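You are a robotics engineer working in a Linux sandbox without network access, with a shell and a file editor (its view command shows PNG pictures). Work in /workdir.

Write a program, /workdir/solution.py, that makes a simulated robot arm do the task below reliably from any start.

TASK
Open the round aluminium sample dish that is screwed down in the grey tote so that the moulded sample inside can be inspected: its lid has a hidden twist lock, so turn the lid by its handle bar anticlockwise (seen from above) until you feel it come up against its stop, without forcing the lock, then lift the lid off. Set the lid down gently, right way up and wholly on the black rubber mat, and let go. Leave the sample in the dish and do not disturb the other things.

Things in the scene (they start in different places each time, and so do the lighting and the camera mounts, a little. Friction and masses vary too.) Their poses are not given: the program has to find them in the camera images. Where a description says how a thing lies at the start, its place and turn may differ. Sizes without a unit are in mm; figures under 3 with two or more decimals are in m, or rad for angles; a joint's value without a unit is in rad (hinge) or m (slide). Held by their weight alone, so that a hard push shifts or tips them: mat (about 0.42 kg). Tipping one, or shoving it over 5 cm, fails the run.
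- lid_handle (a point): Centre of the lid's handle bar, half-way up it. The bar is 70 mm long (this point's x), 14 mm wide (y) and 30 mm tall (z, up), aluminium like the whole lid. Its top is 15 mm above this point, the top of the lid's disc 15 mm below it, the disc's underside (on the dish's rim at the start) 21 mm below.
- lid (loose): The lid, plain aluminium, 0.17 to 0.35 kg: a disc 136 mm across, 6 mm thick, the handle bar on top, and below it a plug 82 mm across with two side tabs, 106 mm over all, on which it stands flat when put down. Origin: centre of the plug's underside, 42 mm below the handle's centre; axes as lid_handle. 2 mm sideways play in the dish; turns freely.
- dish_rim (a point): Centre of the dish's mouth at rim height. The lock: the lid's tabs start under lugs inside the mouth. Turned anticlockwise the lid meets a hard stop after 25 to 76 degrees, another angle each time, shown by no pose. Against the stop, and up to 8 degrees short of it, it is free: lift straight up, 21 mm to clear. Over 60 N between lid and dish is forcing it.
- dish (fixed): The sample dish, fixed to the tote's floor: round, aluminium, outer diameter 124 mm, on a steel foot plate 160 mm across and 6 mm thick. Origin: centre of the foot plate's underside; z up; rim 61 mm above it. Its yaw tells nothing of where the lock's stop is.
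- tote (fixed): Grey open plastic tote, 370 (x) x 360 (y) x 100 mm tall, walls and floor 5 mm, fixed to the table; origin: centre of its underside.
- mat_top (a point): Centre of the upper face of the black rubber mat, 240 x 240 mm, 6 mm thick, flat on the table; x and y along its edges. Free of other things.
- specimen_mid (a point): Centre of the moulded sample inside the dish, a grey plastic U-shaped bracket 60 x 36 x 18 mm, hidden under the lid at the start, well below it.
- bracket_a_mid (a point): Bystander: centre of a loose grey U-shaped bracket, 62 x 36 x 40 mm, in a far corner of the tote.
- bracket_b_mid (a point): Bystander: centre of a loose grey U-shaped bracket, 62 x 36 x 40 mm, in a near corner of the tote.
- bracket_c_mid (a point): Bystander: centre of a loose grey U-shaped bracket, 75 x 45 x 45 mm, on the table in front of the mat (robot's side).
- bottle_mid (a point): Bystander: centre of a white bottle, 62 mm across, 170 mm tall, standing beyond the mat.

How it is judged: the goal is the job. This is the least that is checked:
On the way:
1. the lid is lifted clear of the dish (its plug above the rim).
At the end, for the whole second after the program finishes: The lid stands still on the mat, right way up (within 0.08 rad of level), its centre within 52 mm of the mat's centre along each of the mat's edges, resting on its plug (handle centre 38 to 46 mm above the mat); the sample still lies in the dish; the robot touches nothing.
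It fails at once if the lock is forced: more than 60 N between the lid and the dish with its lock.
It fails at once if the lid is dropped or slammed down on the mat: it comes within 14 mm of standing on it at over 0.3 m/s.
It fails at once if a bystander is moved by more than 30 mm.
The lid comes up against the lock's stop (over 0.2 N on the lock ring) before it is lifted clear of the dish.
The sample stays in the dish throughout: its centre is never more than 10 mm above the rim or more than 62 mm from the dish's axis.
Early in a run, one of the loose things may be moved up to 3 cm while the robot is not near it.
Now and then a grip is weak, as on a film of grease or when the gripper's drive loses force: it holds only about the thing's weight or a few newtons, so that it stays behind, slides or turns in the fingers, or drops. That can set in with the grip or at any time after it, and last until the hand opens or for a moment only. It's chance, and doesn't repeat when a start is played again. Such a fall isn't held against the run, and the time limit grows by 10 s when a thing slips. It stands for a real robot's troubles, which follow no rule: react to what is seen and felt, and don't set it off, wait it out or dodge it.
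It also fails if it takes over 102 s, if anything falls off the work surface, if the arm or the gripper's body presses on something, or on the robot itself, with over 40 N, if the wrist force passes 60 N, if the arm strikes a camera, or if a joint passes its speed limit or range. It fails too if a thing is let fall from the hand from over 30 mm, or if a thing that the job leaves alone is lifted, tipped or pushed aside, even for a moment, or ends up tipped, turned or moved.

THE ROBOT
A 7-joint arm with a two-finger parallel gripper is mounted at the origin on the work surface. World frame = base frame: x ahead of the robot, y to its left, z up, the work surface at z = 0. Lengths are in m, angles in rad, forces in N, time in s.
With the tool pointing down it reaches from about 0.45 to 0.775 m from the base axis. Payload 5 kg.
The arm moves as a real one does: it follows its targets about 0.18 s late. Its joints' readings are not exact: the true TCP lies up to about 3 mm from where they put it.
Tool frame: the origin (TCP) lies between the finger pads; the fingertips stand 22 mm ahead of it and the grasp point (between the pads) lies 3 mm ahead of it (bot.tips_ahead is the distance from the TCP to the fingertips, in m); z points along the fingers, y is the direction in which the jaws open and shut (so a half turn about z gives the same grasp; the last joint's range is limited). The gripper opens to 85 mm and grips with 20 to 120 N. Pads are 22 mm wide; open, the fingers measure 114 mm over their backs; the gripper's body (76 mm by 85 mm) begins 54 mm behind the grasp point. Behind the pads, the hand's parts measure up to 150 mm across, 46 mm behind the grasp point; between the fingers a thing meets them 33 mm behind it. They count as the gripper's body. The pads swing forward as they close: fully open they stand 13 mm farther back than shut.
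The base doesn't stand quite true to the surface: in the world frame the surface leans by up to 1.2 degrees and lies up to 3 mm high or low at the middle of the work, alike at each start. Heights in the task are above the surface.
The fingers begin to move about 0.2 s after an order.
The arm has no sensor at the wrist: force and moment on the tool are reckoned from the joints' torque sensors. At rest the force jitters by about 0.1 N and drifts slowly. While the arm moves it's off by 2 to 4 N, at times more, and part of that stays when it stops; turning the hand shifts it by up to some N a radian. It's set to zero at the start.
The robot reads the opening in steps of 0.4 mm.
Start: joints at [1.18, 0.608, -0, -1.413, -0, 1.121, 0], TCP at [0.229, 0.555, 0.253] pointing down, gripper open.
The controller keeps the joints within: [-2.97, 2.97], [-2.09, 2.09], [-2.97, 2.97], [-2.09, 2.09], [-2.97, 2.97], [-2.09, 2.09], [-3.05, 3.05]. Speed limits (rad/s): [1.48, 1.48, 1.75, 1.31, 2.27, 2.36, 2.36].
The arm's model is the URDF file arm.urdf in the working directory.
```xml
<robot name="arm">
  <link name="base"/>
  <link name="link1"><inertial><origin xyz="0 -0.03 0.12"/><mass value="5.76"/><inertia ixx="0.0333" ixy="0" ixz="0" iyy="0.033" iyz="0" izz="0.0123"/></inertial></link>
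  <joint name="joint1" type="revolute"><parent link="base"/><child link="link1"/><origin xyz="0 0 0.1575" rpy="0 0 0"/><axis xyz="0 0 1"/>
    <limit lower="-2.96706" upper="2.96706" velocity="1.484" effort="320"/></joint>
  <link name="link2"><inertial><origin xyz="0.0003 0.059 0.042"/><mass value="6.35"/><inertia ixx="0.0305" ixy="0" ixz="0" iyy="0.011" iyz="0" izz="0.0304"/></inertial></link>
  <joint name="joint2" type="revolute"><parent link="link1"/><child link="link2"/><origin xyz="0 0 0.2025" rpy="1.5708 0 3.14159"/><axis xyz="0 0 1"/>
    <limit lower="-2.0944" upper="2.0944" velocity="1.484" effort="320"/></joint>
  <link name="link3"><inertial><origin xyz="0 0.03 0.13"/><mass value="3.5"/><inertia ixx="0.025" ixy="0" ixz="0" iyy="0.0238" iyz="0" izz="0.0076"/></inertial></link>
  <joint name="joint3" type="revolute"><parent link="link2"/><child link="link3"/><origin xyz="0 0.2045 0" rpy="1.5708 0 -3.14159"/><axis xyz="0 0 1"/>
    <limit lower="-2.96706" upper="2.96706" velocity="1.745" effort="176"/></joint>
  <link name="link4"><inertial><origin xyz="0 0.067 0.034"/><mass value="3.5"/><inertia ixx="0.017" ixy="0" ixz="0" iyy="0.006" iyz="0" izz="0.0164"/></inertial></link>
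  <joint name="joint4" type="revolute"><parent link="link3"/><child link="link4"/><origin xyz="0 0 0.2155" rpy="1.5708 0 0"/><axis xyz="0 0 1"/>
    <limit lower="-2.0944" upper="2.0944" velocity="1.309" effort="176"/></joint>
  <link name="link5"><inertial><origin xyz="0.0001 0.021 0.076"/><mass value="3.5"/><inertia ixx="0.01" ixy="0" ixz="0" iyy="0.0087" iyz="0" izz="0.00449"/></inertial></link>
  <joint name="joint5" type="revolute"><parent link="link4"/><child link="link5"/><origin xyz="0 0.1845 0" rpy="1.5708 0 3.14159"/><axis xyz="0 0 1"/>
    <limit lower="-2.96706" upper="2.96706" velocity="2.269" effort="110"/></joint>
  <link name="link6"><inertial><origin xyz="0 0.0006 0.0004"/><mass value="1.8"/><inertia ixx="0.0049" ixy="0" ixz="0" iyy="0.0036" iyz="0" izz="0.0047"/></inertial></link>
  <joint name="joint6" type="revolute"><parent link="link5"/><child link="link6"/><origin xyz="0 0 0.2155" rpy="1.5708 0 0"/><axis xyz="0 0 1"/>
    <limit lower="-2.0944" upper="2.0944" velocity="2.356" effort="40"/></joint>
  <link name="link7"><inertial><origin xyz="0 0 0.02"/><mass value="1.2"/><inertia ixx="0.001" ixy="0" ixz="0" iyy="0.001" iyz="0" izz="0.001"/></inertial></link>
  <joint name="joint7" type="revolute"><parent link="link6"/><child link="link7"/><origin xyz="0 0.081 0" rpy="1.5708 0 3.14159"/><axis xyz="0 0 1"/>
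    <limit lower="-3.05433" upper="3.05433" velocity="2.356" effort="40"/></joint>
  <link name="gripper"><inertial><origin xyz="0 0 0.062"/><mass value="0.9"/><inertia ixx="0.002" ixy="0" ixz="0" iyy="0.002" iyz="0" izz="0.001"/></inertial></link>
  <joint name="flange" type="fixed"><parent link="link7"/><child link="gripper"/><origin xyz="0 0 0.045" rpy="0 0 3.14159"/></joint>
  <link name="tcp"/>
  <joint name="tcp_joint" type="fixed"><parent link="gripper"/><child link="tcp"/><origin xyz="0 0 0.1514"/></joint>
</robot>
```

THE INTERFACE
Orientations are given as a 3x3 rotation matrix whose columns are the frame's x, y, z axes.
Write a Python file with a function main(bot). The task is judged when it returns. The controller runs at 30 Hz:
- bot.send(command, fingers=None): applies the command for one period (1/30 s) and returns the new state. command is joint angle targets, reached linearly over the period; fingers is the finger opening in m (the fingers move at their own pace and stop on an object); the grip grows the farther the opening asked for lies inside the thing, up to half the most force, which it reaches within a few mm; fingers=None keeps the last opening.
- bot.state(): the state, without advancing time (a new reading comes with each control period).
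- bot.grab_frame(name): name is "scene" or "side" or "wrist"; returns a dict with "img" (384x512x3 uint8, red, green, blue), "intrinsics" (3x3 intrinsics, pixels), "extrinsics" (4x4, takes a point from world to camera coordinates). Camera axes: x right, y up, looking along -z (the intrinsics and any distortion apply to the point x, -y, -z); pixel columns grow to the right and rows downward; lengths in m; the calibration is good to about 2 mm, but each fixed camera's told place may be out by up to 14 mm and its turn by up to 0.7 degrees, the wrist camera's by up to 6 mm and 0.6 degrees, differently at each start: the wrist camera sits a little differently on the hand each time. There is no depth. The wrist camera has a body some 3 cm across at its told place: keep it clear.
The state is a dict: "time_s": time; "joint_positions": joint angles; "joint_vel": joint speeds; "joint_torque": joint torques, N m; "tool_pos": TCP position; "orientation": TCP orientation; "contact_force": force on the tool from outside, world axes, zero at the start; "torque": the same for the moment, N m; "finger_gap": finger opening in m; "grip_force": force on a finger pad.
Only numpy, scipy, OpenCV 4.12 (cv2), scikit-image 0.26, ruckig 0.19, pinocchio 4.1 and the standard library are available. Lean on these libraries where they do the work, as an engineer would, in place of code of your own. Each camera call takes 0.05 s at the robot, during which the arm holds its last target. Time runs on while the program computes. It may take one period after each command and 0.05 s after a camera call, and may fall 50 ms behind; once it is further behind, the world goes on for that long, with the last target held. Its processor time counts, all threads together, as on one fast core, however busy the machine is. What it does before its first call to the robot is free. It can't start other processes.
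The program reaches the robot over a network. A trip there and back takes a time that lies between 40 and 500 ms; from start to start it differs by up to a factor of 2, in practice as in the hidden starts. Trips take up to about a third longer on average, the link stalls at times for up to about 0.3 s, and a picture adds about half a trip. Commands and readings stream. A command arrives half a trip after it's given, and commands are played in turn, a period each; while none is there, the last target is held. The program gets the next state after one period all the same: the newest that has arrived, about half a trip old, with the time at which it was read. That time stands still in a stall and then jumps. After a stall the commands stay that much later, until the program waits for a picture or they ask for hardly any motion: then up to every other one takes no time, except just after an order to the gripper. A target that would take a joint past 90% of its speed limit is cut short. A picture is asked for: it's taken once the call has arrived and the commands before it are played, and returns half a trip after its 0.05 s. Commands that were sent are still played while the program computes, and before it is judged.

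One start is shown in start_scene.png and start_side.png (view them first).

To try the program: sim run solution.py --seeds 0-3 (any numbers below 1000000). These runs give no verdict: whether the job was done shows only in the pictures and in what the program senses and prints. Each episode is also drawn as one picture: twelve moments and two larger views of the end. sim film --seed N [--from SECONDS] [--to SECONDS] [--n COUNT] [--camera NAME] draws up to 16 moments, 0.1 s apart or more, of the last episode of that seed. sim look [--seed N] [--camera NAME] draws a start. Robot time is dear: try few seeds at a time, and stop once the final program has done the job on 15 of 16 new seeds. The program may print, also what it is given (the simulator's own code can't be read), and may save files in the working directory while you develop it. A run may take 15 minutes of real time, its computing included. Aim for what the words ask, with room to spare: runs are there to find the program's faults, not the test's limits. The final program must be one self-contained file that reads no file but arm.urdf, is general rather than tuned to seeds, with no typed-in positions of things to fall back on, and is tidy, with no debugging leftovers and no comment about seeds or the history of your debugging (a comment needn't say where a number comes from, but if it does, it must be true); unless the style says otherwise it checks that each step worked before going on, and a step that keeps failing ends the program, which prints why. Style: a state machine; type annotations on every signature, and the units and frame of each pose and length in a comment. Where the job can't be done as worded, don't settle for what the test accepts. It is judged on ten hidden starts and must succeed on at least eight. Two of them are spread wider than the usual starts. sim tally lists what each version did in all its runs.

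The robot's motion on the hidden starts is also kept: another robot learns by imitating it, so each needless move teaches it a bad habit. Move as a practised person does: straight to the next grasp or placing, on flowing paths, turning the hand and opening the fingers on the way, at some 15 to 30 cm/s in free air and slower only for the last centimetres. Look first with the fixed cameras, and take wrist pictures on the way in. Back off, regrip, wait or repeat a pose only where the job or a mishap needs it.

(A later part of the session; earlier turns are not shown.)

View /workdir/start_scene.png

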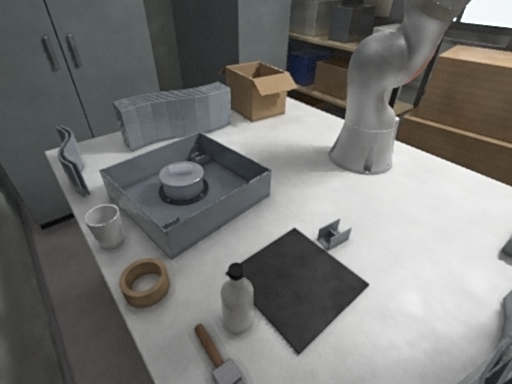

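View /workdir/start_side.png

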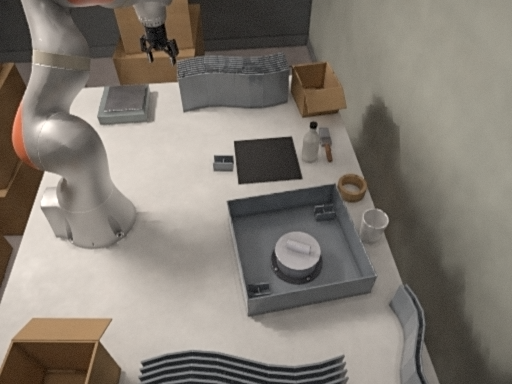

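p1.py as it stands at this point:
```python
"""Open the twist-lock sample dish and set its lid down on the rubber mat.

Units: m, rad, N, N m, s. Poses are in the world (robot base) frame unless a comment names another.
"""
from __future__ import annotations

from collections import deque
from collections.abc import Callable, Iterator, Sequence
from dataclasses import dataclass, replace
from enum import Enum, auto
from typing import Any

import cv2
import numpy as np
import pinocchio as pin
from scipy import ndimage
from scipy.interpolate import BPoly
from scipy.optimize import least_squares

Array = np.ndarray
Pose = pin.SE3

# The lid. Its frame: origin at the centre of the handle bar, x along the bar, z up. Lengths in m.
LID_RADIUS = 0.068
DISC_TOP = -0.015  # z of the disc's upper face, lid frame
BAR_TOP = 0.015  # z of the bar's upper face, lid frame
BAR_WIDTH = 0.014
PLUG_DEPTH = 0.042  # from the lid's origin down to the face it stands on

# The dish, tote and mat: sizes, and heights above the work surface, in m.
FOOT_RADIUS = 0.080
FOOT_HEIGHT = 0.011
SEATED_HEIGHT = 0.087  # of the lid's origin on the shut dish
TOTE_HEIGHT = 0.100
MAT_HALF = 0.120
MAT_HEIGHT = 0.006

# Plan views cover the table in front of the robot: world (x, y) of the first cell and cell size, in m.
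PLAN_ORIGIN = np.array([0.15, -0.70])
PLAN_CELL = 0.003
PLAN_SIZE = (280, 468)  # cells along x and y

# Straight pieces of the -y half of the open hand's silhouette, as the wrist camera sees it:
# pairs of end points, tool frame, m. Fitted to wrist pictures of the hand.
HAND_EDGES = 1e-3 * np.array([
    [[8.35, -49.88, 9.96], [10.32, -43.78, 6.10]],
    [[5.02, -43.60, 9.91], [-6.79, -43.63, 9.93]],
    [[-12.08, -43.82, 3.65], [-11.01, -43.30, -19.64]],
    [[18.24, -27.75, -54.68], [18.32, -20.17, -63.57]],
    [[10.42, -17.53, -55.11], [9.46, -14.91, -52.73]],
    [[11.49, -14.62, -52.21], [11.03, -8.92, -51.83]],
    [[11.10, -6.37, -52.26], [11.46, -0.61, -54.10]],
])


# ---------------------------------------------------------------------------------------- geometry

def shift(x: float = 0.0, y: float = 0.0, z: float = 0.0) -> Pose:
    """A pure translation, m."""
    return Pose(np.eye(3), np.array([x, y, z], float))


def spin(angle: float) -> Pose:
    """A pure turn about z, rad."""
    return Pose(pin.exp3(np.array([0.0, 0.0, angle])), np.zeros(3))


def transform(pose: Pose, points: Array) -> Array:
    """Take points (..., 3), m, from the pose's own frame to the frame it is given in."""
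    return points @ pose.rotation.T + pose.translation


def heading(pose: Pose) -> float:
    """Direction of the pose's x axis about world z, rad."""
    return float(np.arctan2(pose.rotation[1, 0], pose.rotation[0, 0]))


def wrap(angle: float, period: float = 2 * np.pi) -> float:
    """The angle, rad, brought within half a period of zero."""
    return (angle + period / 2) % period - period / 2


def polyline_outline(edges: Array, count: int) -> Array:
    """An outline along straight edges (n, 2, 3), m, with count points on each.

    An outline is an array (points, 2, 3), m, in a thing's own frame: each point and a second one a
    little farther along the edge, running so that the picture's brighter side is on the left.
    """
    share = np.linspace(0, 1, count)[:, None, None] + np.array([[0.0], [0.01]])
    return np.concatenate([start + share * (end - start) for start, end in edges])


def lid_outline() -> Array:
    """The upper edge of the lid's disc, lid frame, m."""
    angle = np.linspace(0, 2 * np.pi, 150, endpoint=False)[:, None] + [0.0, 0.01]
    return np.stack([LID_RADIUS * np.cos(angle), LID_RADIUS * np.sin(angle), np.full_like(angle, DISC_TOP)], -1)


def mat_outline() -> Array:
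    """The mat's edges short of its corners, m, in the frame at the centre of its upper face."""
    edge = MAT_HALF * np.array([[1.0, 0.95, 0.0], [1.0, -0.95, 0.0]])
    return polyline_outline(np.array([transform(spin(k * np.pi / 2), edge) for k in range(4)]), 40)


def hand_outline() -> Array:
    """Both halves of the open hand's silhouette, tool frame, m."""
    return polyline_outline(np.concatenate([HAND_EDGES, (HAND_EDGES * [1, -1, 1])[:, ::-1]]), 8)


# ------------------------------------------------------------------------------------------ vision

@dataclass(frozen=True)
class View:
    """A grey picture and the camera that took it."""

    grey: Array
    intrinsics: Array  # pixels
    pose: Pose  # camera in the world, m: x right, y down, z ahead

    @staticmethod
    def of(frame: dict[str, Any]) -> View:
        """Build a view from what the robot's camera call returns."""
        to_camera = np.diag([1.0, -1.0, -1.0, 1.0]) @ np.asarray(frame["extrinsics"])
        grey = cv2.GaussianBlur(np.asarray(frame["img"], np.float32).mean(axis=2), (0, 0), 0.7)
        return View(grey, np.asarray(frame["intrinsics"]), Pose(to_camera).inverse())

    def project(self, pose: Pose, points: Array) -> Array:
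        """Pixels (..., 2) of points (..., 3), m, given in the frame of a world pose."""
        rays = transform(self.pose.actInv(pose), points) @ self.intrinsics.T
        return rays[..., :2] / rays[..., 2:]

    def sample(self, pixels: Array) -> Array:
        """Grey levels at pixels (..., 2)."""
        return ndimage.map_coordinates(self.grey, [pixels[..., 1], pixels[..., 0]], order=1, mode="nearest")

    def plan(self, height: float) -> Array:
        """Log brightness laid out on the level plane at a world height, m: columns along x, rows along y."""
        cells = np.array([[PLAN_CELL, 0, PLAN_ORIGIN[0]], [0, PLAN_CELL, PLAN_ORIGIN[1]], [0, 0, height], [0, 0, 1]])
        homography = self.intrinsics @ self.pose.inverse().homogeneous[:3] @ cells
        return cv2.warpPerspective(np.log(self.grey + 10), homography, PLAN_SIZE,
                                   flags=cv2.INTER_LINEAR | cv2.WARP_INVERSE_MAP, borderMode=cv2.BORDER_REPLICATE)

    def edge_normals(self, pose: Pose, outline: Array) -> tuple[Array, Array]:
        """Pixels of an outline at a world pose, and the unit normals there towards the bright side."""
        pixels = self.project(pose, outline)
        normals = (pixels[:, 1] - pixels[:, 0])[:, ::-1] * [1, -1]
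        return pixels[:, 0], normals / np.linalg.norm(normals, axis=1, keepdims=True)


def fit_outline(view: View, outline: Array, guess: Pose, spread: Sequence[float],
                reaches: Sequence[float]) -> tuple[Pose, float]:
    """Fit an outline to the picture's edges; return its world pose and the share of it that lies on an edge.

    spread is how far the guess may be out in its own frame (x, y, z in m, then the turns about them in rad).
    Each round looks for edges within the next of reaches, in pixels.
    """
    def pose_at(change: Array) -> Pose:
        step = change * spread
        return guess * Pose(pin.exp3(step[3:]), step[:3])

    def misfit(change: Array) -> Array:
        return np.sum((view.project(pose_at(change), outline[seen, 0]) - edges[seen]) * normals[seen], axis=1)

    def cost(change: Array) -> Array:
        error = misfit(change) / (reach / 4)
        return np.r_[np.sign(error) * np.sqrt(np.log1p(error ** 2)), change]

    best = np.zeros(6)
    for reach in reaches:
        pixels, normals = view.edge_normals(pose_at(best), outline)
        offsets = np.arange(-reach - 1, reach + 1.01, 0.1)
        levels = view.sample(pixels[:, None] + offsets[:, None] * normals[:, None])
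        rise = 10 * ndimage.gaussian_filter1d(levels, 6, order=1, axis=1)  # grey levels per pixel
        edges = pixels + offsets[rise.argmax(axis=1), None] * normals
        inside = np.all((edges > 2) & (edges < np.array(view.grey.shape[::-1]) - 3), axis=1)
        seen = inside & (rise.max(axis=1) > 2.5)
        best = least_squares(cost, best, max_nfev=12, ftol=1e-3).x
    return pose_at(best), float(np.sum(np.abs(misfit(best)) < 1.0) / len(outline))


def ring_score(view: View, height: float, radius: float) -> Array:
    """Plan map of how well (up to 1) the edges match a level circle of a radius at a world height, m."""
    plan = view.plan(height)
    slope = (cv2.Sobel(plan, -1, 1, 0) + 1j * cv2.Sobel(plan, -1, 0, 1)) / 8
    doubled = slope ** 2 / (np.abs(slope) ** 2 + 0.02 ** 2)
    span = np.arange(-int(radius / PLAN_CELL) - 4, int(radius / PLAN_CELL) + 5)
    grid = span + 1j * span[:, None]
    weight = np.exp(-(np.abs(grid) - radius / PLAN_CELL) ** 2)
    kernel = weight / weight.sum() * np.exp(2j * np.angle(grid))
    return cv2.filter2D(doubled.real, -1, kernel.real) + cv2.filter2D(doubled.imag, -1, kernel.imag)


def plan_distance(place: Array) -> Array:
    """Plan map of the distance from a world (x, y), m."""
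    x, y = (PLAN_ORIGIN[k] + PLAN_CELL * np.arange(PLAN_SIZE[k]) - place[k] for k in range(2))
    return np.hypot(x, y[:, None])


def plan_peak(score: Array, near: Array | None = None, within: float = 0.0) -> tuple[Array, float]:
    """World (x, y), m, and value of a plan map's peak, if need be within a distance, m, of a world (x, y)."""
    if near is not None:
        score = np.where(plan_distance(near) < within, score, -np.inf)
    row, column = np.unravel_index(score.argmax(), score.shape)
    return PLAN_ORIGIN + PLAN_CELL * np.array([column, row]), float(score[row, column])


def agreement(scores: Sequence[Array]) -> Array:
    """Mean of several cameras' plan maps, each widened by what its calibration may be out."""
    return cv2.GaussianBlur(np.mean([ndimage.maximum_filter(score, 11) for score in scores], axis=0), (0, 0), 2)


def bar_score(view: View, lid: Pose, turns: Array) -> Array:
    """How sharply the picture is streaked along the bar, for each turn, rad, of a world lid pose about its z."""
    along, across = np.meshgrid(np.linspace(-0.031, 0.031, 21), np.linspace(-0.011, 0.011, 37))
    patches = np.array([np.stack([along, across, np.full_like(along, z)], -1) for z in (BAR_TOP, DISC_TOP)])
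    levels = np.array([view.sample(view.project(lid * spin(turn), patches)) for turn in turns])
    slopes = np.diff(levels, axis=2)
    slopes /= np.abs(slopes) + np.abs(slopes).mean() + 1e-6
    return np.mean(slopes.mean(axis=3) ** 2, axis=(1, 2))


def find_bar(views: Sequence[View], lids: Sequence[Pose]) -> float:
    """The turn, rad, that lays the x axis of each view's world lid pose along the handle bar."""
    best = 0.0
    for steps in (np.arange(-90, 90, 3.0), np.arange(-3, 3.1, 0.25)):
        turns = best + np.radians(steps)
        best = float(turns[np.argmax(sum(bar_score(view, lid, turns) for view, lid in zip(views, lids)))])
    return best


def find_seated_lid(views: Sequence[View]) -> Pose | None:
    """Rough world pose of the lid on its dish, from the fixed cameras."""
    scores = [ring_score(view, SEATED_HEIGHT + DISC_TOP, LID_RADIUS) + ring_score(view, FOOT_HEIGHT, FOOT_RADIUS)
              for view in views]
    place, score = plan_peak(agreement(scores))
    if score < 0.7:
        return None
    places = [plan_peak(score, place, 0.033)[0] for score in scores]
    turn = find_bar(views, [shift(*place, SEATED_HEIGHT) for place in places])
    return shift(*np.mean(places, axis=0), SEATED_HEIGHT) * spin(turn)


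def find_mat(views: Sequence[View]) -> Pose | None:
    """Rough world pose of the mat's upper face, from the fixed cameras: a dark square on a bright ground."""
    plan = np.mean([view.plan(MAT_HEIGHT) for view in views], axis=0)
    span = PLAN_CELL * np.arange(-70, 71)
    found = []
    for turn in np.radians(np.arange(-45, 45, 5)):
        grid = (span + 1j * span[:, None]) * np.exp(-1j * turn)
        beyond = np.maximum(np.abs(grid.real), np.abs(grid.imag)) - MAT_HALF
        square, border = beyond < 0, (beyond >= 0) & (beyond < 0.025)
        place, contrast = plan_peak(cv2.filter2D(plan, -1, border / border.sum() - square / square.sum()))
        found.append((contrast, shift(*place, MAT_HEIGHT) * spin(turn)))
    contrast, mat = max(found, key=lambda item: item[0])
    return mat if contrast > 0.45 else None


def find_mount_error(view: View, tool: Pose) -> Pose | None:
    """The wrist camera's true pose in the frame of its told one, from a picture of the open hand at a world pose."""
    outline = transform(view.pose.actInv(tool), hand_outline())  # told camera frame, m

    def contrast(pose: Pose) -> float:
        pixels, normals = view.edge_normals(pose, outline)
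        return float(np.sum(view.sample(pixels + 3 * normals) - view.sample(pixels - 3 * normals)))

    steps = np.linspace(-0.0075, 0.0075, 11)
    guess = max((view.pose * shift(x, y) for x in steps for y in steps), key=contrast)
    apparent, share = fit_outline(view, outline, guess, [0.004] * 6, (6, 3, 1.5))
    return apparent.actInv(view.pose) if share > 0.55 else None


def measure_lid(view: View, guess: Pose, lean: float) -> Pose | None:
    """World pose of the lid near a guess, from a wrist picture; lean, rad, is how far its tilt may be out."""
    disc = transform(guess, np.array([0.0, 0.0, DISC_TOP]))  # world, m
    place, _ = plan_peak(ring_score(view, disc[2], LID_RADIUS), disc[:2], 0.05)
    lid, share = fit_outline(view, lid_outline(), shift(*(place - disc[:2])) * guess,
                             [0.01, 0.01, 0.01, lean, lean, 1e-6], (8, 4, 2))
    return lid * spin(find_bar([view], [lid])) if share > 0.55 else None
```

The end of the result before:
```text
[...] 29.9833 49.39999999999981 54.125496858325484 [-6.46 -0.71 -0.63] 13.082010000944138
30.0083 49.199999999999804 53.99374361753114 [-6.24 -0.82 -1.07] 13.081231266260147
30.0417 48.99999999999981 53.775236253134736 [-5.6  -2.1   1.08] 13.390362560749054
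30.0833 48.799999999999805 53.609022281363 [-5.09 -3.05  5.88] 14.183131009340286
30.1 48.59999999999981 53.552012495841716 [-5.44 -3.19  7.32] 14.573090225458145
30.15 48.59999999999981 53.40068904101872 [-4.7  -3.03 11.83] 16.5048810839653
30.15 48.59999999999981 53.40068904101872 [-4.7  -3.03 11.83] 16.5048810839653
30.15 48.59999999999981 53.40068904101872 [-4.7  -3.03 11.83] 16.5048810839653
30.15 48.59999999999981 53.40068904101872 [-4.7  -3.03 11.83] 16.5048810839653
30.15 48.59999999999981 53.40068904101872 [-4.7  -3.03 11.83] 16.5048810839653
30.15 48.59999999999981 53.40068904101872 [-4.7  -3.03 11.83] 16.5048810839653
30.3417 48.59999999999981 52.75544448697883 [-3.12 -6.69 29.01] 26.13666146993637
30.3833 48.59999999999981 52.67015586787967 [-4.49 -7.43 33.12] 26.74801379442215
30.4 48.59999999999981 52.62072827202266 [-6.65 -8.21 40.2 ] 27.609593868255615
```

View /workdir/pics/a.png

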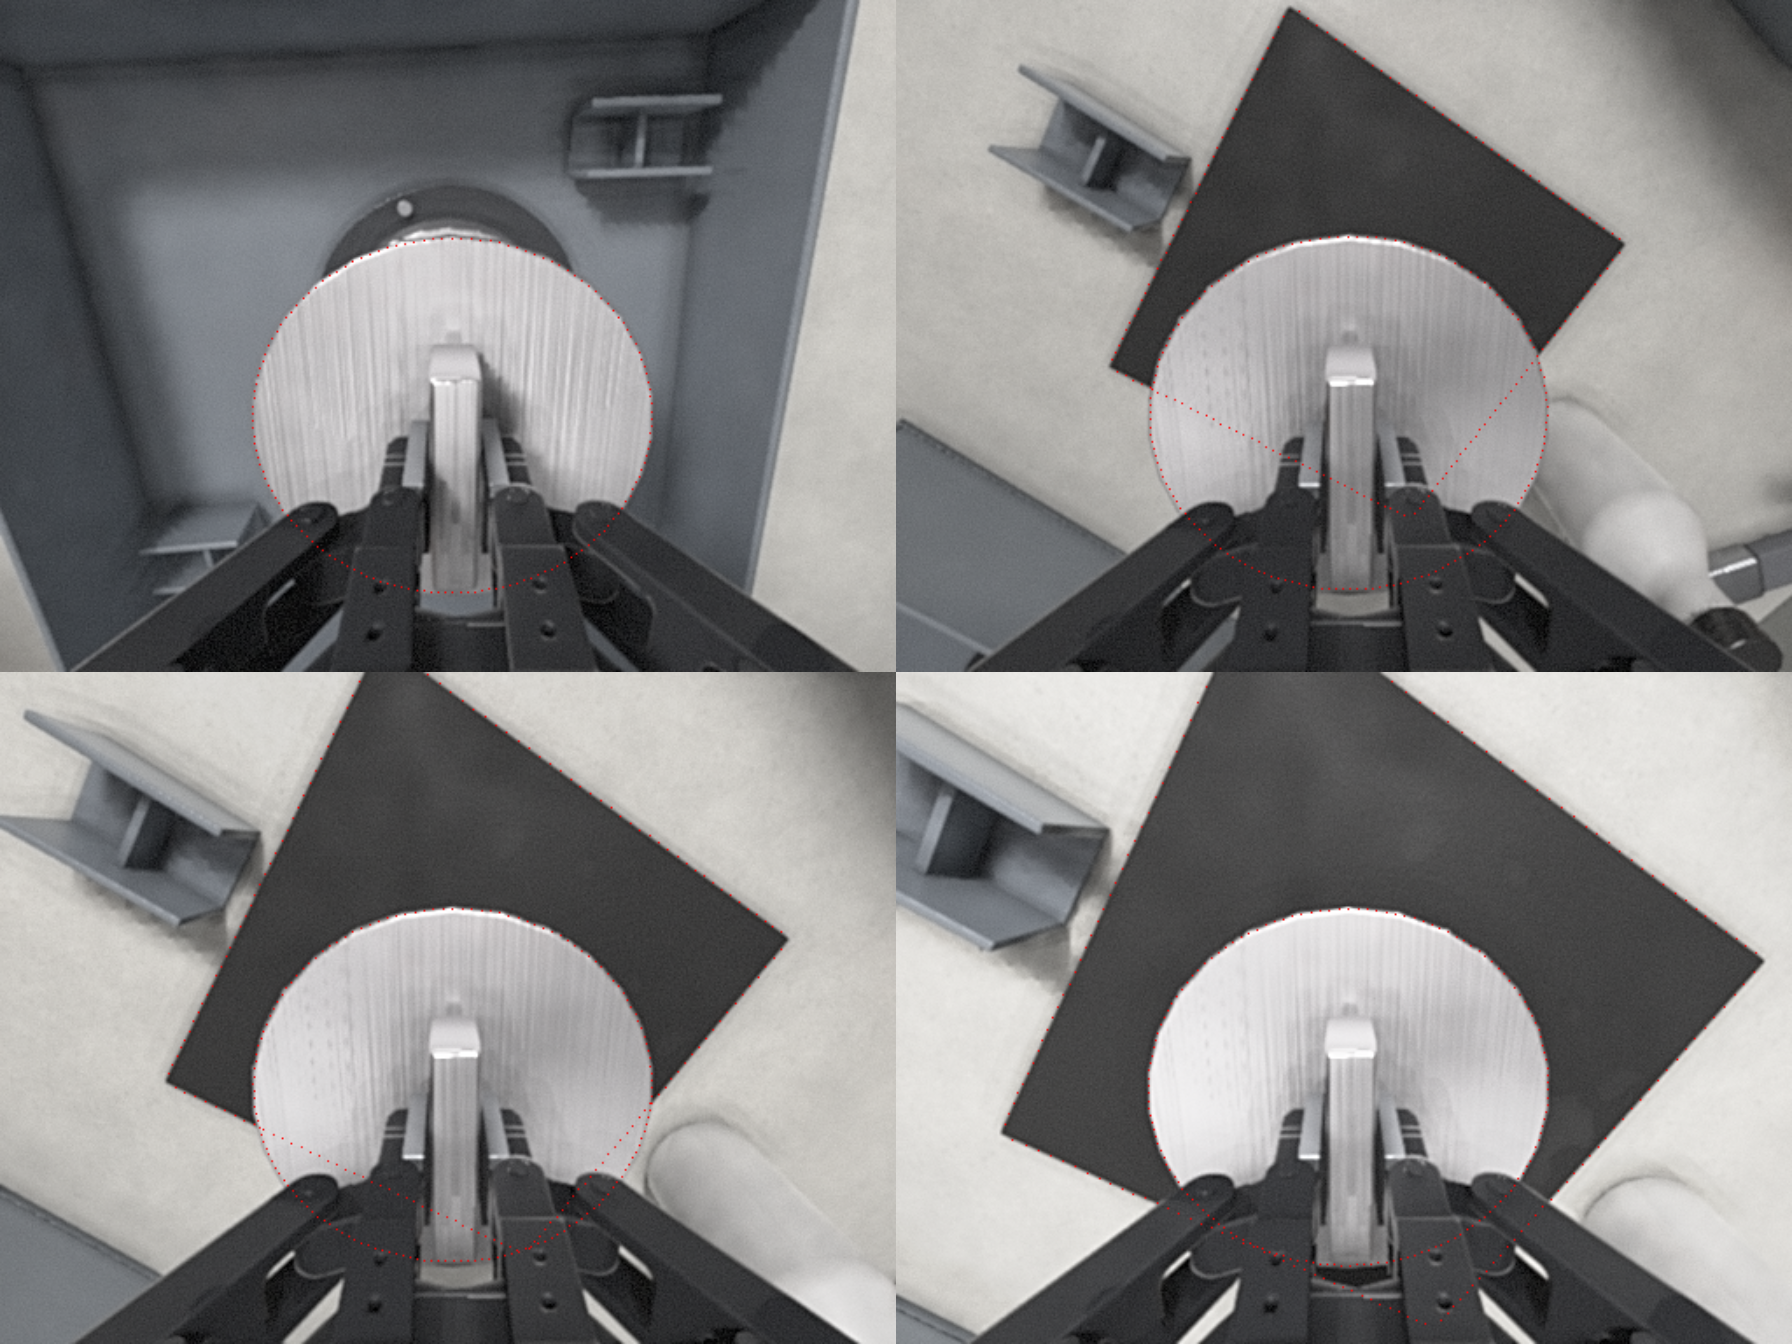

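```bash
cd /workdir; python3 - <<'E'
s=open('p1.py').read()
s=s[:s.index("def measure_lid")]
s=s.replace("from collections import deque","from collections import Counter, deque").replace("Callable, Iterator, Sequence","Callable, Sequence").replace("from scipy import ndimage\nfrom scipy.interpolate import BPoly","import ruckig\nfrom scipy import ndimage\nfrom scipy.interpolate import BPoly, make_interp_spline")
s=s.replace('''# Plan views''','''# The work surface's lean in the world frame, the same at every start: a pure turn, rad.
# Measured with the wrist camera, from the mat's tilt and from the lid's height at several places.
LEAN = Pose(pin.exp3(np.array([-0.0122, 0.0168, 0.0])), np.zeros(3))

# The robot.
PERIOD = 1 / 30  # s
FREE_JOINTS = [0, 1, 3, 4, 5, 6]  # the third joint stays put, which keeps the elbow up
FREE_SPEED = 0.28  # m/s, in free air
NEAR_SPEED = 0.15  # m/s, on the last centimetres
SWING_SPEED = 1.3  # rad/s, of the hand's orientation
READY_GAP = 0.040  # m, finger opening to pass over the bar
GRIP_GAP = 0.013  # m, finger opening that grips the bar with about 27 N
FIRM_GRIP = 12.0  # N on a pad; less is a weak grip
TOOL_DOWN = np.diag([1.0, -1.0, -1.0])
GRASP = Pose(TOOL_DOWN, np.array([0.0, 0.0, 0.011]))  # tool in the lid frame, m: fingertips 4 mm off the disc
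HOVER = 0.06  # m above a grasp or a placing, where the wrist picture is taken

# The lock's stop lies between these turns from the start, rad, with an allowance for measuring the bar.
STOP_RANGE = (np.radians(23), np.radians(86))

# Plan views''')
s=s.replace("reaches: Sequence[float]) ->","reaches: Sequence[float], either_way: bool = False) ->")
s=s.replace("next of reaches, in pixels.","next of reaches, in pixels. With either_way, edges that are\n    brighter on the wrong side count too.")
s=s.replace("        edges = pixels +","        if either_way:\n            rise = np.maximum(rise, -0.7 * rise)\n        edges = pixels +")
s=s.replace('''    def contrast(pose: Pose) -> float:
        pixels, normals = view.edge_normals(pose, outline)
        return float(np.sum(view.sample(pixels + 3 * normals) - view.sample(pixels - 3 * normals)))

''','').replace("told camera frame, m\n\n","told camera frame, m\n").replace("for y in steps), key=contrast)","for y in steps),\n                key=lambda pose: view.contrast(pose, outline, 3).sum())")
s=s.replace('''

def fit_outline''','''
    def contrast(self, pose: Pose, outline: Array, reach: float) -> Array:
        """Rise in grey level across each point of an outline at a world pose, reach pixels to either side."""
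        pixels, normals = self.edge_normals(pose, outline)
        return self.sample(pixels + reach * normals) - self.sample(pixels - reach * normals)


def fit_outline''')
s=s.replace("SEATED_HEIGHT) * spin(turn)","SEATED_HEIGHT) * LEAN * spin(turn)").replace("MAT_HEIGHT) * spin(turn)","MAT_HEIGHT) * LEAN * spin(turn)")
s=s.replace('''def wrap(''','''def tilt(pose: Pose) -> float:
    """Angle between the pose's z axis and that of the frame it is given in, rad."""
    return float(np.arccos(np.clip(pose.rotation[2, 2], -1, 1)))


def bearing(pose: Pose) -> float:
    """Direction from the robot's base to a world pose, rad."""
    return float(np.arctan2(pose.translation[1], pose.translation[0]))


def wrap(''')
s+='''def fit_lid(view: View, guess: Pose, lean: float) -> tuple[Pose, float]:
    """Fit the lid's disc near a world pose whose tilt may be out by lean, rad."""
    return fit_outline(view, lid_outline(), guess, [0.01, 0.01, 0.01, lean, lean, 1e-6], (12, 6, 3, 2), True)


def measure_lid(view: View, guess: Pose, lean: float) -> Pose | None:
    """World pose of the lid near a guess, from a wrist picture; lean, rad, is how far its tilt may be out."""
    disc = transform(guess, np.array([0.0, 0.0, DISC_TOP]))  # world, m
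    place, _ = plan_peak(ring_score(view, disc[2], LID_RADIUS), disc[:2], 0.05)
    lid, share = fit_lid(view, shift(*(place - disc[:2])) * guess, lean)
    return lid * spin(find_bar([view], [lid])) if share > 0.5 else None


def measure_held_lid(view: View, expected: Pose) -> Pose | None:
    """World pose of the lid in the fingers, which may have slid down or swung from the expected one."""
    lid, share = fit_lid(view, expected, 0.003)
    if share > 0.5 and np.linalg.norm(lid.translation - expected.translation) < 0.002:
        return lid
    lid, share = max((fit_lid(view, expected * shift(z=-slide), 0.05) for slide in (0.0, 0.01, 0.02)),
                     key=lambda fit: fit[1])
    return lid if share > 0.4 else None


def measure_mat(view: View, guess: Pose) -> Pose | None:
    """World pose of the mat's upper face from a wrist picture; it may have been moved since the guess."""
    outline = mat_outline()

    def match(mat: Pose) -> float:
        on_edge = np.clip(view.contrast(mat, outline[::2], 6) / 80, 0, 1).mean()
        return float(on_edge - np.linalg.norm(mat.translation - guess.translation))

    steps = np.linspace(-0.048, 0.048, 13)
    guess = max((guess * shift(x, y) * spin(turn) for x in steps for y in steps for turn in (-0.08, 0.0, 0.08)),
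                key=match)
    mat, share = fit_outline(view, outline, guess, [0.01, 0.01, 0.005, 0.005, 0.005, 0.1], (14, 7, 3, 2))
    return mat if share > 0.25 else None


def find_fallen_lid(view: View, seat: Pose) -> Pose | None:
    return measure_lid(view, seat, 0.003)


# ------------------------------------------------------------------------------------------ motion

class Failure(Exception):
    """The job cannot go on; the message says why."""


@dataclass(frozen=True)
class Probe:
    """How to feel for a hard contact: in m and N for a push, in rad and N m for a turn.

    Arm and gripper are stiff and readings come late, so the load on a contact is set by how far
    the command has run ahead of the last reading. That lead is capped, even if the link stalls.
    """

    speed: float  # per s, where no contact is possible
    acceleration: float  # per s^2
    lead: float  # most that the command may run ahead of the reading
    felt: float  # rise in load that ends the advance
    firm: float  # rise in load that confirms the contact
    ease: float  # how far short of the reading at contact the tool comes to rest


STOP_PROBE = Probe(speed=0.7, acceleration=2.5, lead=np.radians(3.5), felt=0.2, firm=0.55, ease=np.radians(3.0))
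MAT_PROBE = Probe(speed=0.12, acceleration=0.4, lead=0.001, felt=4.5, firm=8.0, ease=0.0002)


def path_coordinates(tool: Pose) -> Array:
    """A world tool pose as radius (m), bearing (rad), height (m), wrist turn (rad) and two components of its z."""
    return np.r_[np.hypot(*tool.translation[:2]), bearing(tool), tool.translation[2],
                 wrap(heading(tool) - bearing(tool)), tool.rotation[:2, 2]]


def path_pose(coordinates: Array) -> Pose:
    """The world tool pose for path_coordinates."""
    radius, direction, height, wrist, *lean = coordinates
    z = np.r_[lean, -np.sqrt(1 - np.dot(lean, lean))]
    x = np.cross(z, [-np.sin(direction + wrist), np.cos(direction + wrist), 0.0])
    x /= np.linalg.norm(x)
    return Pose(np.c_[x, np.cross(z, x), z], np.array([radius * np.cos(direction), radius * np.sin(direction), height]))


def path_lengths(points: Array) -> Array:
    """The TCP's travel, m, between successive rows of path_coordinates."""
    steps = np.diff(points[:, :3], axis=0)
    steps[:, 1] *= points[1:, 0]
    return np.linalg.norm(steps, axis=1) + 1e-9


def rounded_path(poses: Sequence[Pose], blend: float = 0.06) -> Array:
    """Rows of path_coordinates through world tool poses, each corner rounded from up to blend, m, before it."""
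    corners = np.array([path_coordinates(pose) for pose in poses])
    shares = np.minimum(blend / path_lengths(corners), 0.66)
    shares[1:-1] = np.minimum(shares[1:-1], 0.5)
    points = [corners[:1]]
    for k, corner in enumerate(corners[1:-1]):
        control = [corner + shares[k] * (corners[k] - corner), corner,
                   corner + shares[k + 1] * (corners[k + 2] - corner)]
        points.append(BPoly(np.array(control)[:, None], [0, 1])(np.linspace(0, 1, 40)))
    return np.concatenate([*points, corners[-1:]])


class Arm:
    """Streams world tool poses to the robot and keeps its newest reading."""

    def __init__(self, bot: Any) -> None:
        self.model = pin.buildModelFromUrdf("arm.urdf")
        self.data = self.model.createData()
        self.tcp = self.model.getFrameId("tcp")
        self.bot = bot
        self.reading: dict[str, Any] = bot.state()
        self.joints = np.array(self.reading["joint_positions"], float)  # last command, rad
        self.target = self.tool  # last commanded tool pose, world, m
        self.picture_times: list[float] = []  # s

    @property
    def tool(self) -> Pose:
        """The tool's pose as last read, world, m."""
        return Pose(np.array(self.reading["orientation"]), np.array(self.reading["tool_pos"]))

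    @property
    def lag(self) -> float:
        """Time from a command to the reading of its effect, s: a picture takes 0.05 s and a trip and a half."""
        return 0.24 + (float(np.median(self.picture_times)) - 0.05) / 1.5

    def grips_firmly(self) -> bool:
        """Whether the pads lie flat on the bar and press on it."""
        return self.reading["grip_force"] > FIRM_GRIP and abs(self.reading["finger_gap"] - BAR_WIDTH) < 0.0012

    def is_empty(self) -> bool:
        """Whether the fingers have shut to the gap asked for without meeting anything."""
        return self.reading["grip_force"] < 0.3 and self.reading["finger_gap"] < GRIP_GAP + 0.0005

    def look(self, camera: str) -> View:
        """Take a picture."""
        asked = self.reading["time_s"]
        frame = self.bot.grab_frame(camera)
        self.reading = self.bot.state()
        self.picture_times.append(self.reading["time_s"] - asked)
        return View.of(frame)

    def solve(self, tool: Pose) -> Array:
        """Joint angles, rad, for a world tool pose close to the last commanded one."""
        joints = self.joints.copy()
        for _ in range(3):
            jacobian = pin.computeFrameJacobian(self.model, self.data, joints, self.tcp, pin.LOCAL)
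            error = pin.log6(pin.updateFramePlacement(self.model, self.data, self.tcp).actInv(tool)).vector
            joints[FREE_JOINTS] += np.linalg.solve(jacobian[:, FREE_JOINTS], error)
        if np.linalg.norm(error) > 1e-3 or np.any(np.abs(joints) > self.model.upperPositionLimit - 0.01):
            raise Failure(f"the arm cannot reach {np.round(tool.translation, 3)}")
        return joints

    def step(self, tool: Pose, gap: float | None = None) -> None:
        """Command a world tool pose, and if given a finger opening, m, for one period."""
        self.joints, self.target = self.solve(tool), tool
        self.reading = self.bot.send(self.joints, gap)

    def hold(self, duration: float, until: Callable[[], bool] | None = None) -> bool:
        """Keep the last target for a duration, s, or until a condition is met; return whether it was."""
        for _ in range(round(duration / PERIOD)):
            if until and until():
                return True
            self.step(self.target)
        return False

    def move(self, poses: Sequence[Pose], speed: float, gap: float | None = None,
             unless: Callable[[], bool] | None = None) -> bool:
        """Flow through world tool poses at a speed, m/s; brake and return False once unless() is true."""
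        points = rounded_path([self.target, *poses])
        swings = np.linalg.norm(np.diff(points[:, 3:], axis=0), axis=1)
        times = np.r_[0, np.cumsum(np.maximum(path_lengths(points) / speed, swings / SWING_SPEED))]
        path = make_interp_spline(times, points, k=1)
        clock, now, then = ruckig.Ruckig(1, PERIOD), ruckig.InputParameter(1), ruckig.OutputParameter(1)
        now.current_position, now.target_position = [0.0], [times[-1]]
        now.max_velocity, now.max_acceleration, now.max_jerk = [1.0], [0.6 / speed], [3.0 / speed]
        completed, result = True, ruckig.Result.Working
        while result == ruckig.Result.Working:
            result = clock.update(now, then)
            then.pass_to_input(now)
            self.step(path_pose(path(min(then.new_position[0], times[-1]))), gap)
            gap = None
            if completed and unless and unless():
                completed, now.control_interface = False, ruckig.ControlInterface.Velocity
        return completed

    def feel(self, probe: Probe, path: Callable[[float], Pose], progress: Callable[[], float],
             load: Callable[[], float], span: tuple[float, float], unless: Callable[[], bool]) -> bool:
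        """Advance along a path of world tool poses until a firm contact, and rest just short of it.

        progress and load read the place on the path and the resistance, in the probe's units. The contact
        is expected within span. Returns False if there is none, or once unless() is true.
        """
        recent = deque([load()] * 5, maxlen=24)
        place = speed = 0.0
        creep = probe.lead / self.lag
        while progress() < span[1] and not unless():
            braking = np.sqrt(creep ** 2 + 2 * probe.acceleration * max(span[0] - place - speed * PERIOD, 0.0))
            speed = min(speed + probe.acceleration * PERIOD, probe.speed, braking)
            place = max(place, min(place + speed * PERIOD, max(progress(), span[0]) + probe.lead))
            read_at = self.reading["time_s"]
            self.step(path(place))
            if self.reading["time_s"] > read_at:
                recent.append(load())
            unloaded = float(np.median(recent))
            if load() - unloaded > (probe.felt if progress() > span[0] else 1.3 * probe.firm):
                peak = load()
                for place in np.linspace(place, progress() - probe.ease, 9)[1:]:
                    self.step(path(place))
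                    peak = max(peak, load())
                if peak - unloaded > probe.firm or self.hold(self.lag + 0.3, lambda: load() - unloaded > probe.firm):
                    return True
                speed = 0.0
        return False


# ----------------------------------------------------------------------------------------- the job

class State(Enum):
    SURVEY = auto()
    APPROACH = auto()
    GRIP = auto()
    UNLOCK = auto()
    CARRY = auto()
    SET_DOWN = auto()
    RELEASE = auto()
    SEARCH = auto()
    DONE = auto()


class Job:
    """The state machine: each state's method does one step, checks it and returns the next state."""

    MAX_VISITS = 5

    mount: Pose  # the wrist camera's told pose in the tool frame, m
    mount_error: Pose  # its true pose in the frame of the told one, m
    lid: Pose  # newest estimate, world, m
    mat: Pose  # centre of its upper face, world, m

    def __init__(self, bot: Any) -> None:
        self.arm = Arm(bot)
        self.seat: Pose | None = None  # the lid as it first lay locked on the dish, world, m

    def run(self) -> None:
        """Step through the states; one that keeps coming up ends the job."""
        steps = {State.SURVEY: self.survey, State.APPROACH: self.approach, State.GRIP: self.grip,
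                 State.UNLOCK: self.unlock, State.CARRY: self.carry, State.SET_DOWN: self.set_down,
                 State.RELEASE: self.release, State.SEARCH: self.search}
        visits: Counter[State] = Counter()
        state = State.SURVEY
        while state is not State.DONE:
            visits[state] += 1
            if visits[state] > self.MAX_VISITS:
                raise Failure(f"{state.name} was tried {self.MAX_VISITS} times, with the troubles printed above")
            state = steps[state]()

    def report(self, news: str, state: State) -> State:
        """Print what has happened and pass on the next state."""
        print(f"{self.arm.reading['time_s']:5.1f} s: {news}")
        return state

    def wrist_view(self) -> tuple[View, Pose]:
        """A wrist picture with the camera's mount corrected, and the tool's world pose when it was taken."""
        view = self.arm.look("wrist")
        return replace(view, pose=view.pose * self.mount_error), view.pose * self.mount.inverse()

    def is_seated(self) -> bool:
        """Whether the lid was last seen down on the dish's rim, where the lock can hold it."""
        return self.seat is None or bool(np.linalg.norm(self.seat.actInv(self.lid).translation) < 0.006)

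    def face_lid(self, wrist: float) -> None:
        """Of the bar's two directions, take the one whose grasp is nearer a wrist turn, rad."""
        if abs(wrap(heading(self.lid) - bearing(self.lid) - wrist)) > np.pi / 2:
            self.lid = self.lid * spin(np.pi)

    def survey(self) -> State:
        """Find lid and mat with the fixed cameras, and the wrist camera's mount from the open hand."""
        views = [self.arm.look("side"), self.arm.look("scene")]
        hand = self.arm.look("wrist")
        found = {"lid": find_seated_lid(views), "mat": find_mat(views), "hand": find_mount_error(hand, self.arm.tool)}
        missing = [name for name, pose in found.items() if pose is None]
        if missing:
            return self.report(f"cannot make out the {' or the '.join(missing)}", State.SURVEY)
        self.lid, self.mat, self.mount_error = found.values()
        self.mount = self.arm.tool.actInv(hand.pose)
        self.face_lid(-0.45)  # leaves the wrist room for the whole anticlockwise turn
        return State.APPROACH

    def approach(self) -> State:
        """Swing over the lid, measure it with the wrist camera and lower the fingers around its bar."""
        hover = self.lid * shift(z=HOVER) * GRASP
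        drop = self.arm.target.translation[2] - hover.translation[2]  # m
        via = [shift(z=0.7 * drop) * hover] if drop > 0.03 else []
        self.arm.move([*via, hover], FREE_SPEED, READY_GAP)
        lid = measure_lid(self.wrist_view()[0], self.lid, 0.003 if self.is_seated() else 0.05)
        if lid is None:
            return self.report("the lid is not under the hand", State.APPROACH if self.seat is None else State.SEARCH)
        self.lid = lid
        if self.seat is None:
            if abs(wrap(heading(lid) - bearing(lid) + 0.7)) > 2.1:
                self.face_lid(-0.45)
            self.seat = self.lid
        self.arm.move([self.lid * shift(z=0.03) * GRASP, self.lid * GRASP], NEAR_SPEED)
        return State.GRIP

    def grip(self) -> State:
        """Shut the fingers on the bar and check the grip."""
        self.arm.step(self.arm.target, GRIP_GAP)
        if self.arm.hold(self.arm.lag + 0.8, self.arm.grips_firmly):
            return State.UNLOCK if self.is_seated() else State.CARRY
        missed = self.arm.is_empty()
        self.let_go()
        if missed:
            return self.report("the fingers missed the bar", State.SEARCH)
        return self.report("the grip is weak", State.GRIP)

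    def let_go(self) -> None:
        """Open the fingers and give them time to leave the bar."""
        self.arm.step(self.arm.target, READY_GAP)
        self.arm.hold(0.25)

    def unlock(self) -> State:
        """Turn the lid anticlockwise until it comes up against the stop, and take the load off again."""
        arm, start = self.arm, self.lid
        done = wrap(heading(self.seat.actInv(start)) - 0.7, np.pi) + 0.7  # rad, turned before this grip
        force = np.array(arm.reading["contact_force"])

        def turned() -> float:
            return heading(start.actInv(arm.tool))

        def trouble() -> bool:
            return not arm.grips_firmly() or np.linalg.norm(arm.reading["contact_force"] - force) > 30.0

        felt = arm.feel(STOP_PROBE, lambda angle: start * spin(angle) * GRASP, turned,
                        lambda: -arm.reading["torque"][2], (STOP_RANGE[0] - done, STOP_RANGE[1] - done), trouble)
        self.lid = arm.target * GRASP.inverse()
        angle = done + heading(start.actInv(self.lid)) + STOP_PROBE.ease  # rad
        if felt and angle > STOP_RANGE[0] and arm.grips_firmly():
            return self.report(f"felt the stop after {np.degrees(angle):.0f} degrees", State.CARRY)
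        self.let_go()
        if not felt and angle > STOP_RANGE[1]:
            raise Failure("the lid turned through the lock's whole range without meeting a stop")
        return self.report("the grip weakened or the lid jammed while turning", State.APPROACH)

    def carry(self) -> State:
        """Lift the lid straight up, over the tote's wall and down to just above the mat."""
        surface = self.seat * shift(z=-SEATED_HEIGHT)  # under the dish, world, m
        self.mat = self.mat * shift(z=MAT_HEIGHT - surface.actInv(self.mat).translation[2])
        cruise = TOTE_HEIGHT + PLUG_DEPTH + 0.035  # of the lid's origin above the surface, m
        rise = max(cruise - surface.actInv(self.lid).translation[2], 0.04)  # m
        wrist = wrap(heading(self.lid) - bearing(self.lid)) + bearing(self.lid) - bearing(self.mat)
        goal = self.mat * spin(bearing(self.mat) + np.clip(wrist, -2.6, 2.6) - heading(self.mat))
        lids = [shift(*(rise * LEAN.rotation[:, 2])) * self.lid, goal * shift(z=cruise - MAT_HEIGHT),
                goal * shift(z=PLUG_DEPTH + HOVER)]
        if self.arm.move([lid * GRASP for lid in lids], FREE_SPEED, unless=self.lost_lid):
            return State.SET_DOWN
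        return self.report("the lid slipped out of the fingers", State.SEARCH)

    def lost_lid(self) -> bool:
        """Whether the lid has left the fingers; until then its estimate follows the hand."""
        if not self.arm.is_empty():
            self.lid = self.arm.tool * GRASP.inverse()
        return self.arm.is_empty()

    def set_down(self) -> State:
        """Measure the mat and how the lid sits in the fingers, then lower it until the mat bears it."""
        arm = self.arm
        view, tool = self.wrist_view()
        if self.lost_lid():
            return self.report("the lid slipped out of the fingers", State.SEARCH)
        mat, lid = measure_mat(view, self.mat), measure_held_lid(view, tool * GRASP.inverse())
        if mat is None or lid is None:
            arm.move([shift(z=-0.008) * arm.target], NEAR_SPEED)
            return self.report(f"cannot make out the {'mat' if mat is None else 'held lid'}", State.SET_DOWN)
        self.mat = mat
        start = arm.target
        held = mat.actInv(start * tool.actInv(lid))  # lid in the mat frame, m
        gap = held.translation[2] - PLUG_DEPTH - PLUG_REACH * np.sin(tilt(held))  # m under its lowest point

        def lowered(depth: float) -> Pose:
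            share = np.sin(np.pi / 2 * np.clip(depth / (0.9 * gap), 0, 1))
            return shift(*(mat.rotation @ np.r_[-share * held.translation[:2], -depth])) * start

        felt = arm.feel(MAT_PROBE, lowered, lambda: (start.translation - arm.tool.translation) @ mat.rotation[:, 2],
                        lambda: arm.reading["contact_force"][2], (gap - 0.002, gap + 0.015), self.lost_lid)
        if felt:
            return self.report("the mat bears the lid", State.RELEASE)
        if arm.is_empty():
            return self.report("the lid slipped out of the fingers", State.SEARCH)
        raise Failure("the lid did not meet the mat where the camera saw it")

    def release(self) -> State:
        """Let go, draw the hand up and check that the lid stands on the mat."""
        self.let_go()
        self.arm.move([shift(z=HOVER) * self.arm.target], FREE_SPEED)
        standing = shift(z=PLUG_DEPTH - self.mat.actInv(self.lid).translation[2]) * self.lid
        lid = measure_lid(self.wrist_view()[0], standing, 0.01)
        if lid is None or not self.is_on_mat(lid):
            return self.report("the lid is not standing where it was put", State.SEARCH)
        return self.report("the lid stands on the mat", State.DONE)

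    def is_on_mat(self, lid: Pose) -> bool:
        """Whether a lid at a world pose stands level and wholly on the mat."""
        on_mat = self.mat.actInv(lid)
        offset = np.abs(on_mat.translation - [0, 0, PLUG_DEPTH])  # mat frame, m
        return bool(np.all(offset < [0.04, 0.04, 0.006])) and tilt(on_mat) < 0.08

    def search(self) -> State:
        """Look down on where the lid was last held and find where it has come to lie."""
        wrist = wrap(heading(self.arm.target) - bearing(self.arm.target))
        above = shift(*self.lid.translation[:2], 0.22) * spin(bearing(self.lid) + wrist) * GRASP
        self.arm.move([above], FREE_SPEED, READY_GAP)
        lid = find_fallen_lid(self.wrist_view()[0], self.seat)
        if lid is None:
            return self.report("cannot see the lid with its handle up", State.SEARCH)
        self.lid = lid
        if self.is_on_mat(lid):
            return self.report("the lid stands on the mat", State.DONE)
        self.face_lid(float(np.clip(wrist, -1.2, 1.2)))
        return State.APPROACH


def main(bot: Any) -> None:
    """Do the job, or say why it had to be given up."""
    cv2.setNumThreads(1)
    try:
        Job(bot).run()
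    except Failure as failure:
        print(f"Gave up: {failure}.")
'''
s=s.replace("PLUG_DEPTH = 0.042","PLUG_REACH = 0.053  # from the lid's axis to the tips of the plug's tabs\nPLUG_DEPTH = 0.042")
open('solution.py','w').write(s)
E
cat > wrap.py <<'E'

import pickle as _pk, time as _tm
_main=main
class _B:
    def __init__(s,b): s.b=b;s.log=[];s.F=[];s.g=.085;s.ev=[];s.hook=None
    def state(s): return s.b.state()
    def grab_frame(s,n): f=s.b.grab_frame(n);s.F.append((n,f,s.b.state(),s.ev[-1][0]));return f
    def send(s,q,g=None):
        if s.hook: g=s.hook(s,g)
        if g is not None:s.g=g
        st=s.b.send(q,g);s.log.append((s.ev[-1][0],s.g,np.array(q),st));return st
def main(bot):
    B=_B(bot);B.hook=globals().get('HOOK')
    def deco(n):
        f=getattr(Job,n)
        def g(self):
            B.ev.append((n,bot.state()['time_s'],{k:v.homogeneous for k,v in vars(self).items() if isinstance(v,Pose)}));return f(self)
        setattr(Job,n,g)
    for n in 'survey approach grip unlock carry set_down release search'.split(): deco(n)
    fn=f'data/r{_tm.time_ns()%10**10}.pkl';print('LOG',fn)
    try:_main(B)
    finally:_pk.dump((B.F,B.log,B.ev),open(fn,'wb'))
E
cat > dev.sh <<'E'
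#!/bin/bash
cat solution.py wrap.py $3 > dev.py; sim run dev.py --seeds $1 > out.txt
python3 - "$2" <<'P'
import re,os,sys,pickle,numpy as np
np.set_printoptions(precision=1,suppress=True)
for l in open('out.txt'):
    m=re.match(r'seed (\d+):',l)
    if m:s=m[1]
    if 'LOG' in l:
        fn=f'data/run{s}{sys.argv[1]}.pkl';os.rename(l.split()[1],fn);F,log,ev=pickle.load(open(fn,'rb'))
        for n in('unlock','set_down'):
            I=[i for i,x in enumerate(log) if x[0]==n]
            if not I:continue
            L=log[I[0]:I[-1]+16];g=lambda k:np.array([x[3][k] for x in L]);f=g('contact_force');f=f-f[0];M=g('torque');M=M-M[0]
            print('    #',n,'dur %.1f'%(len(I)/30),'F',abs(f).max(0),'Mz %.2f'%abs(M[:,2]).max(),'grip %.0f..%.0f'%(g('grip_force').min(),g('grip_force').max()))
    else:print(l.rstrip().replace("(forces smoothed over 0.04 s; joint_speed as a share of its limit)",""))
P
E
chmod +x dev.sh; ./dev.sh 0-3
```

```text
seed 0: ran (3.42 s, 0.18 s of it while the program computed)
  peaks : {'wrist_N': 0.03, 'joint_speed': 0.0}
  printed:
    Gave up: the arm cannot reach [0.229 0.555 0.253].
seed 1: ran (3.34 s, 0.2 s of it while the program computed)
  peaks : {'wrist_N': 0.03, 'joint_speed': 0.0}
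  printed:
    Gave up: the arm cannot reach [0.229 0.555 0.253].
seed 2: ran (3.41 s, 0.22 s of it while the program computed)
  peaks : {'wrist_N': 0.03, 'joint_speed': 0.0}
  printed:
    Gave up: the arm cannot reach [0.229 0.555 0.253].
seed 3: ran (3.26 s, 0.21 s of it while the program computed)
  peaks : {'wrist_N': 0.03, 'joint_speed': 0.0}
  printed:
    Gave up: the arm cannot reach [0.229 0.555 0.253].
4 run
```

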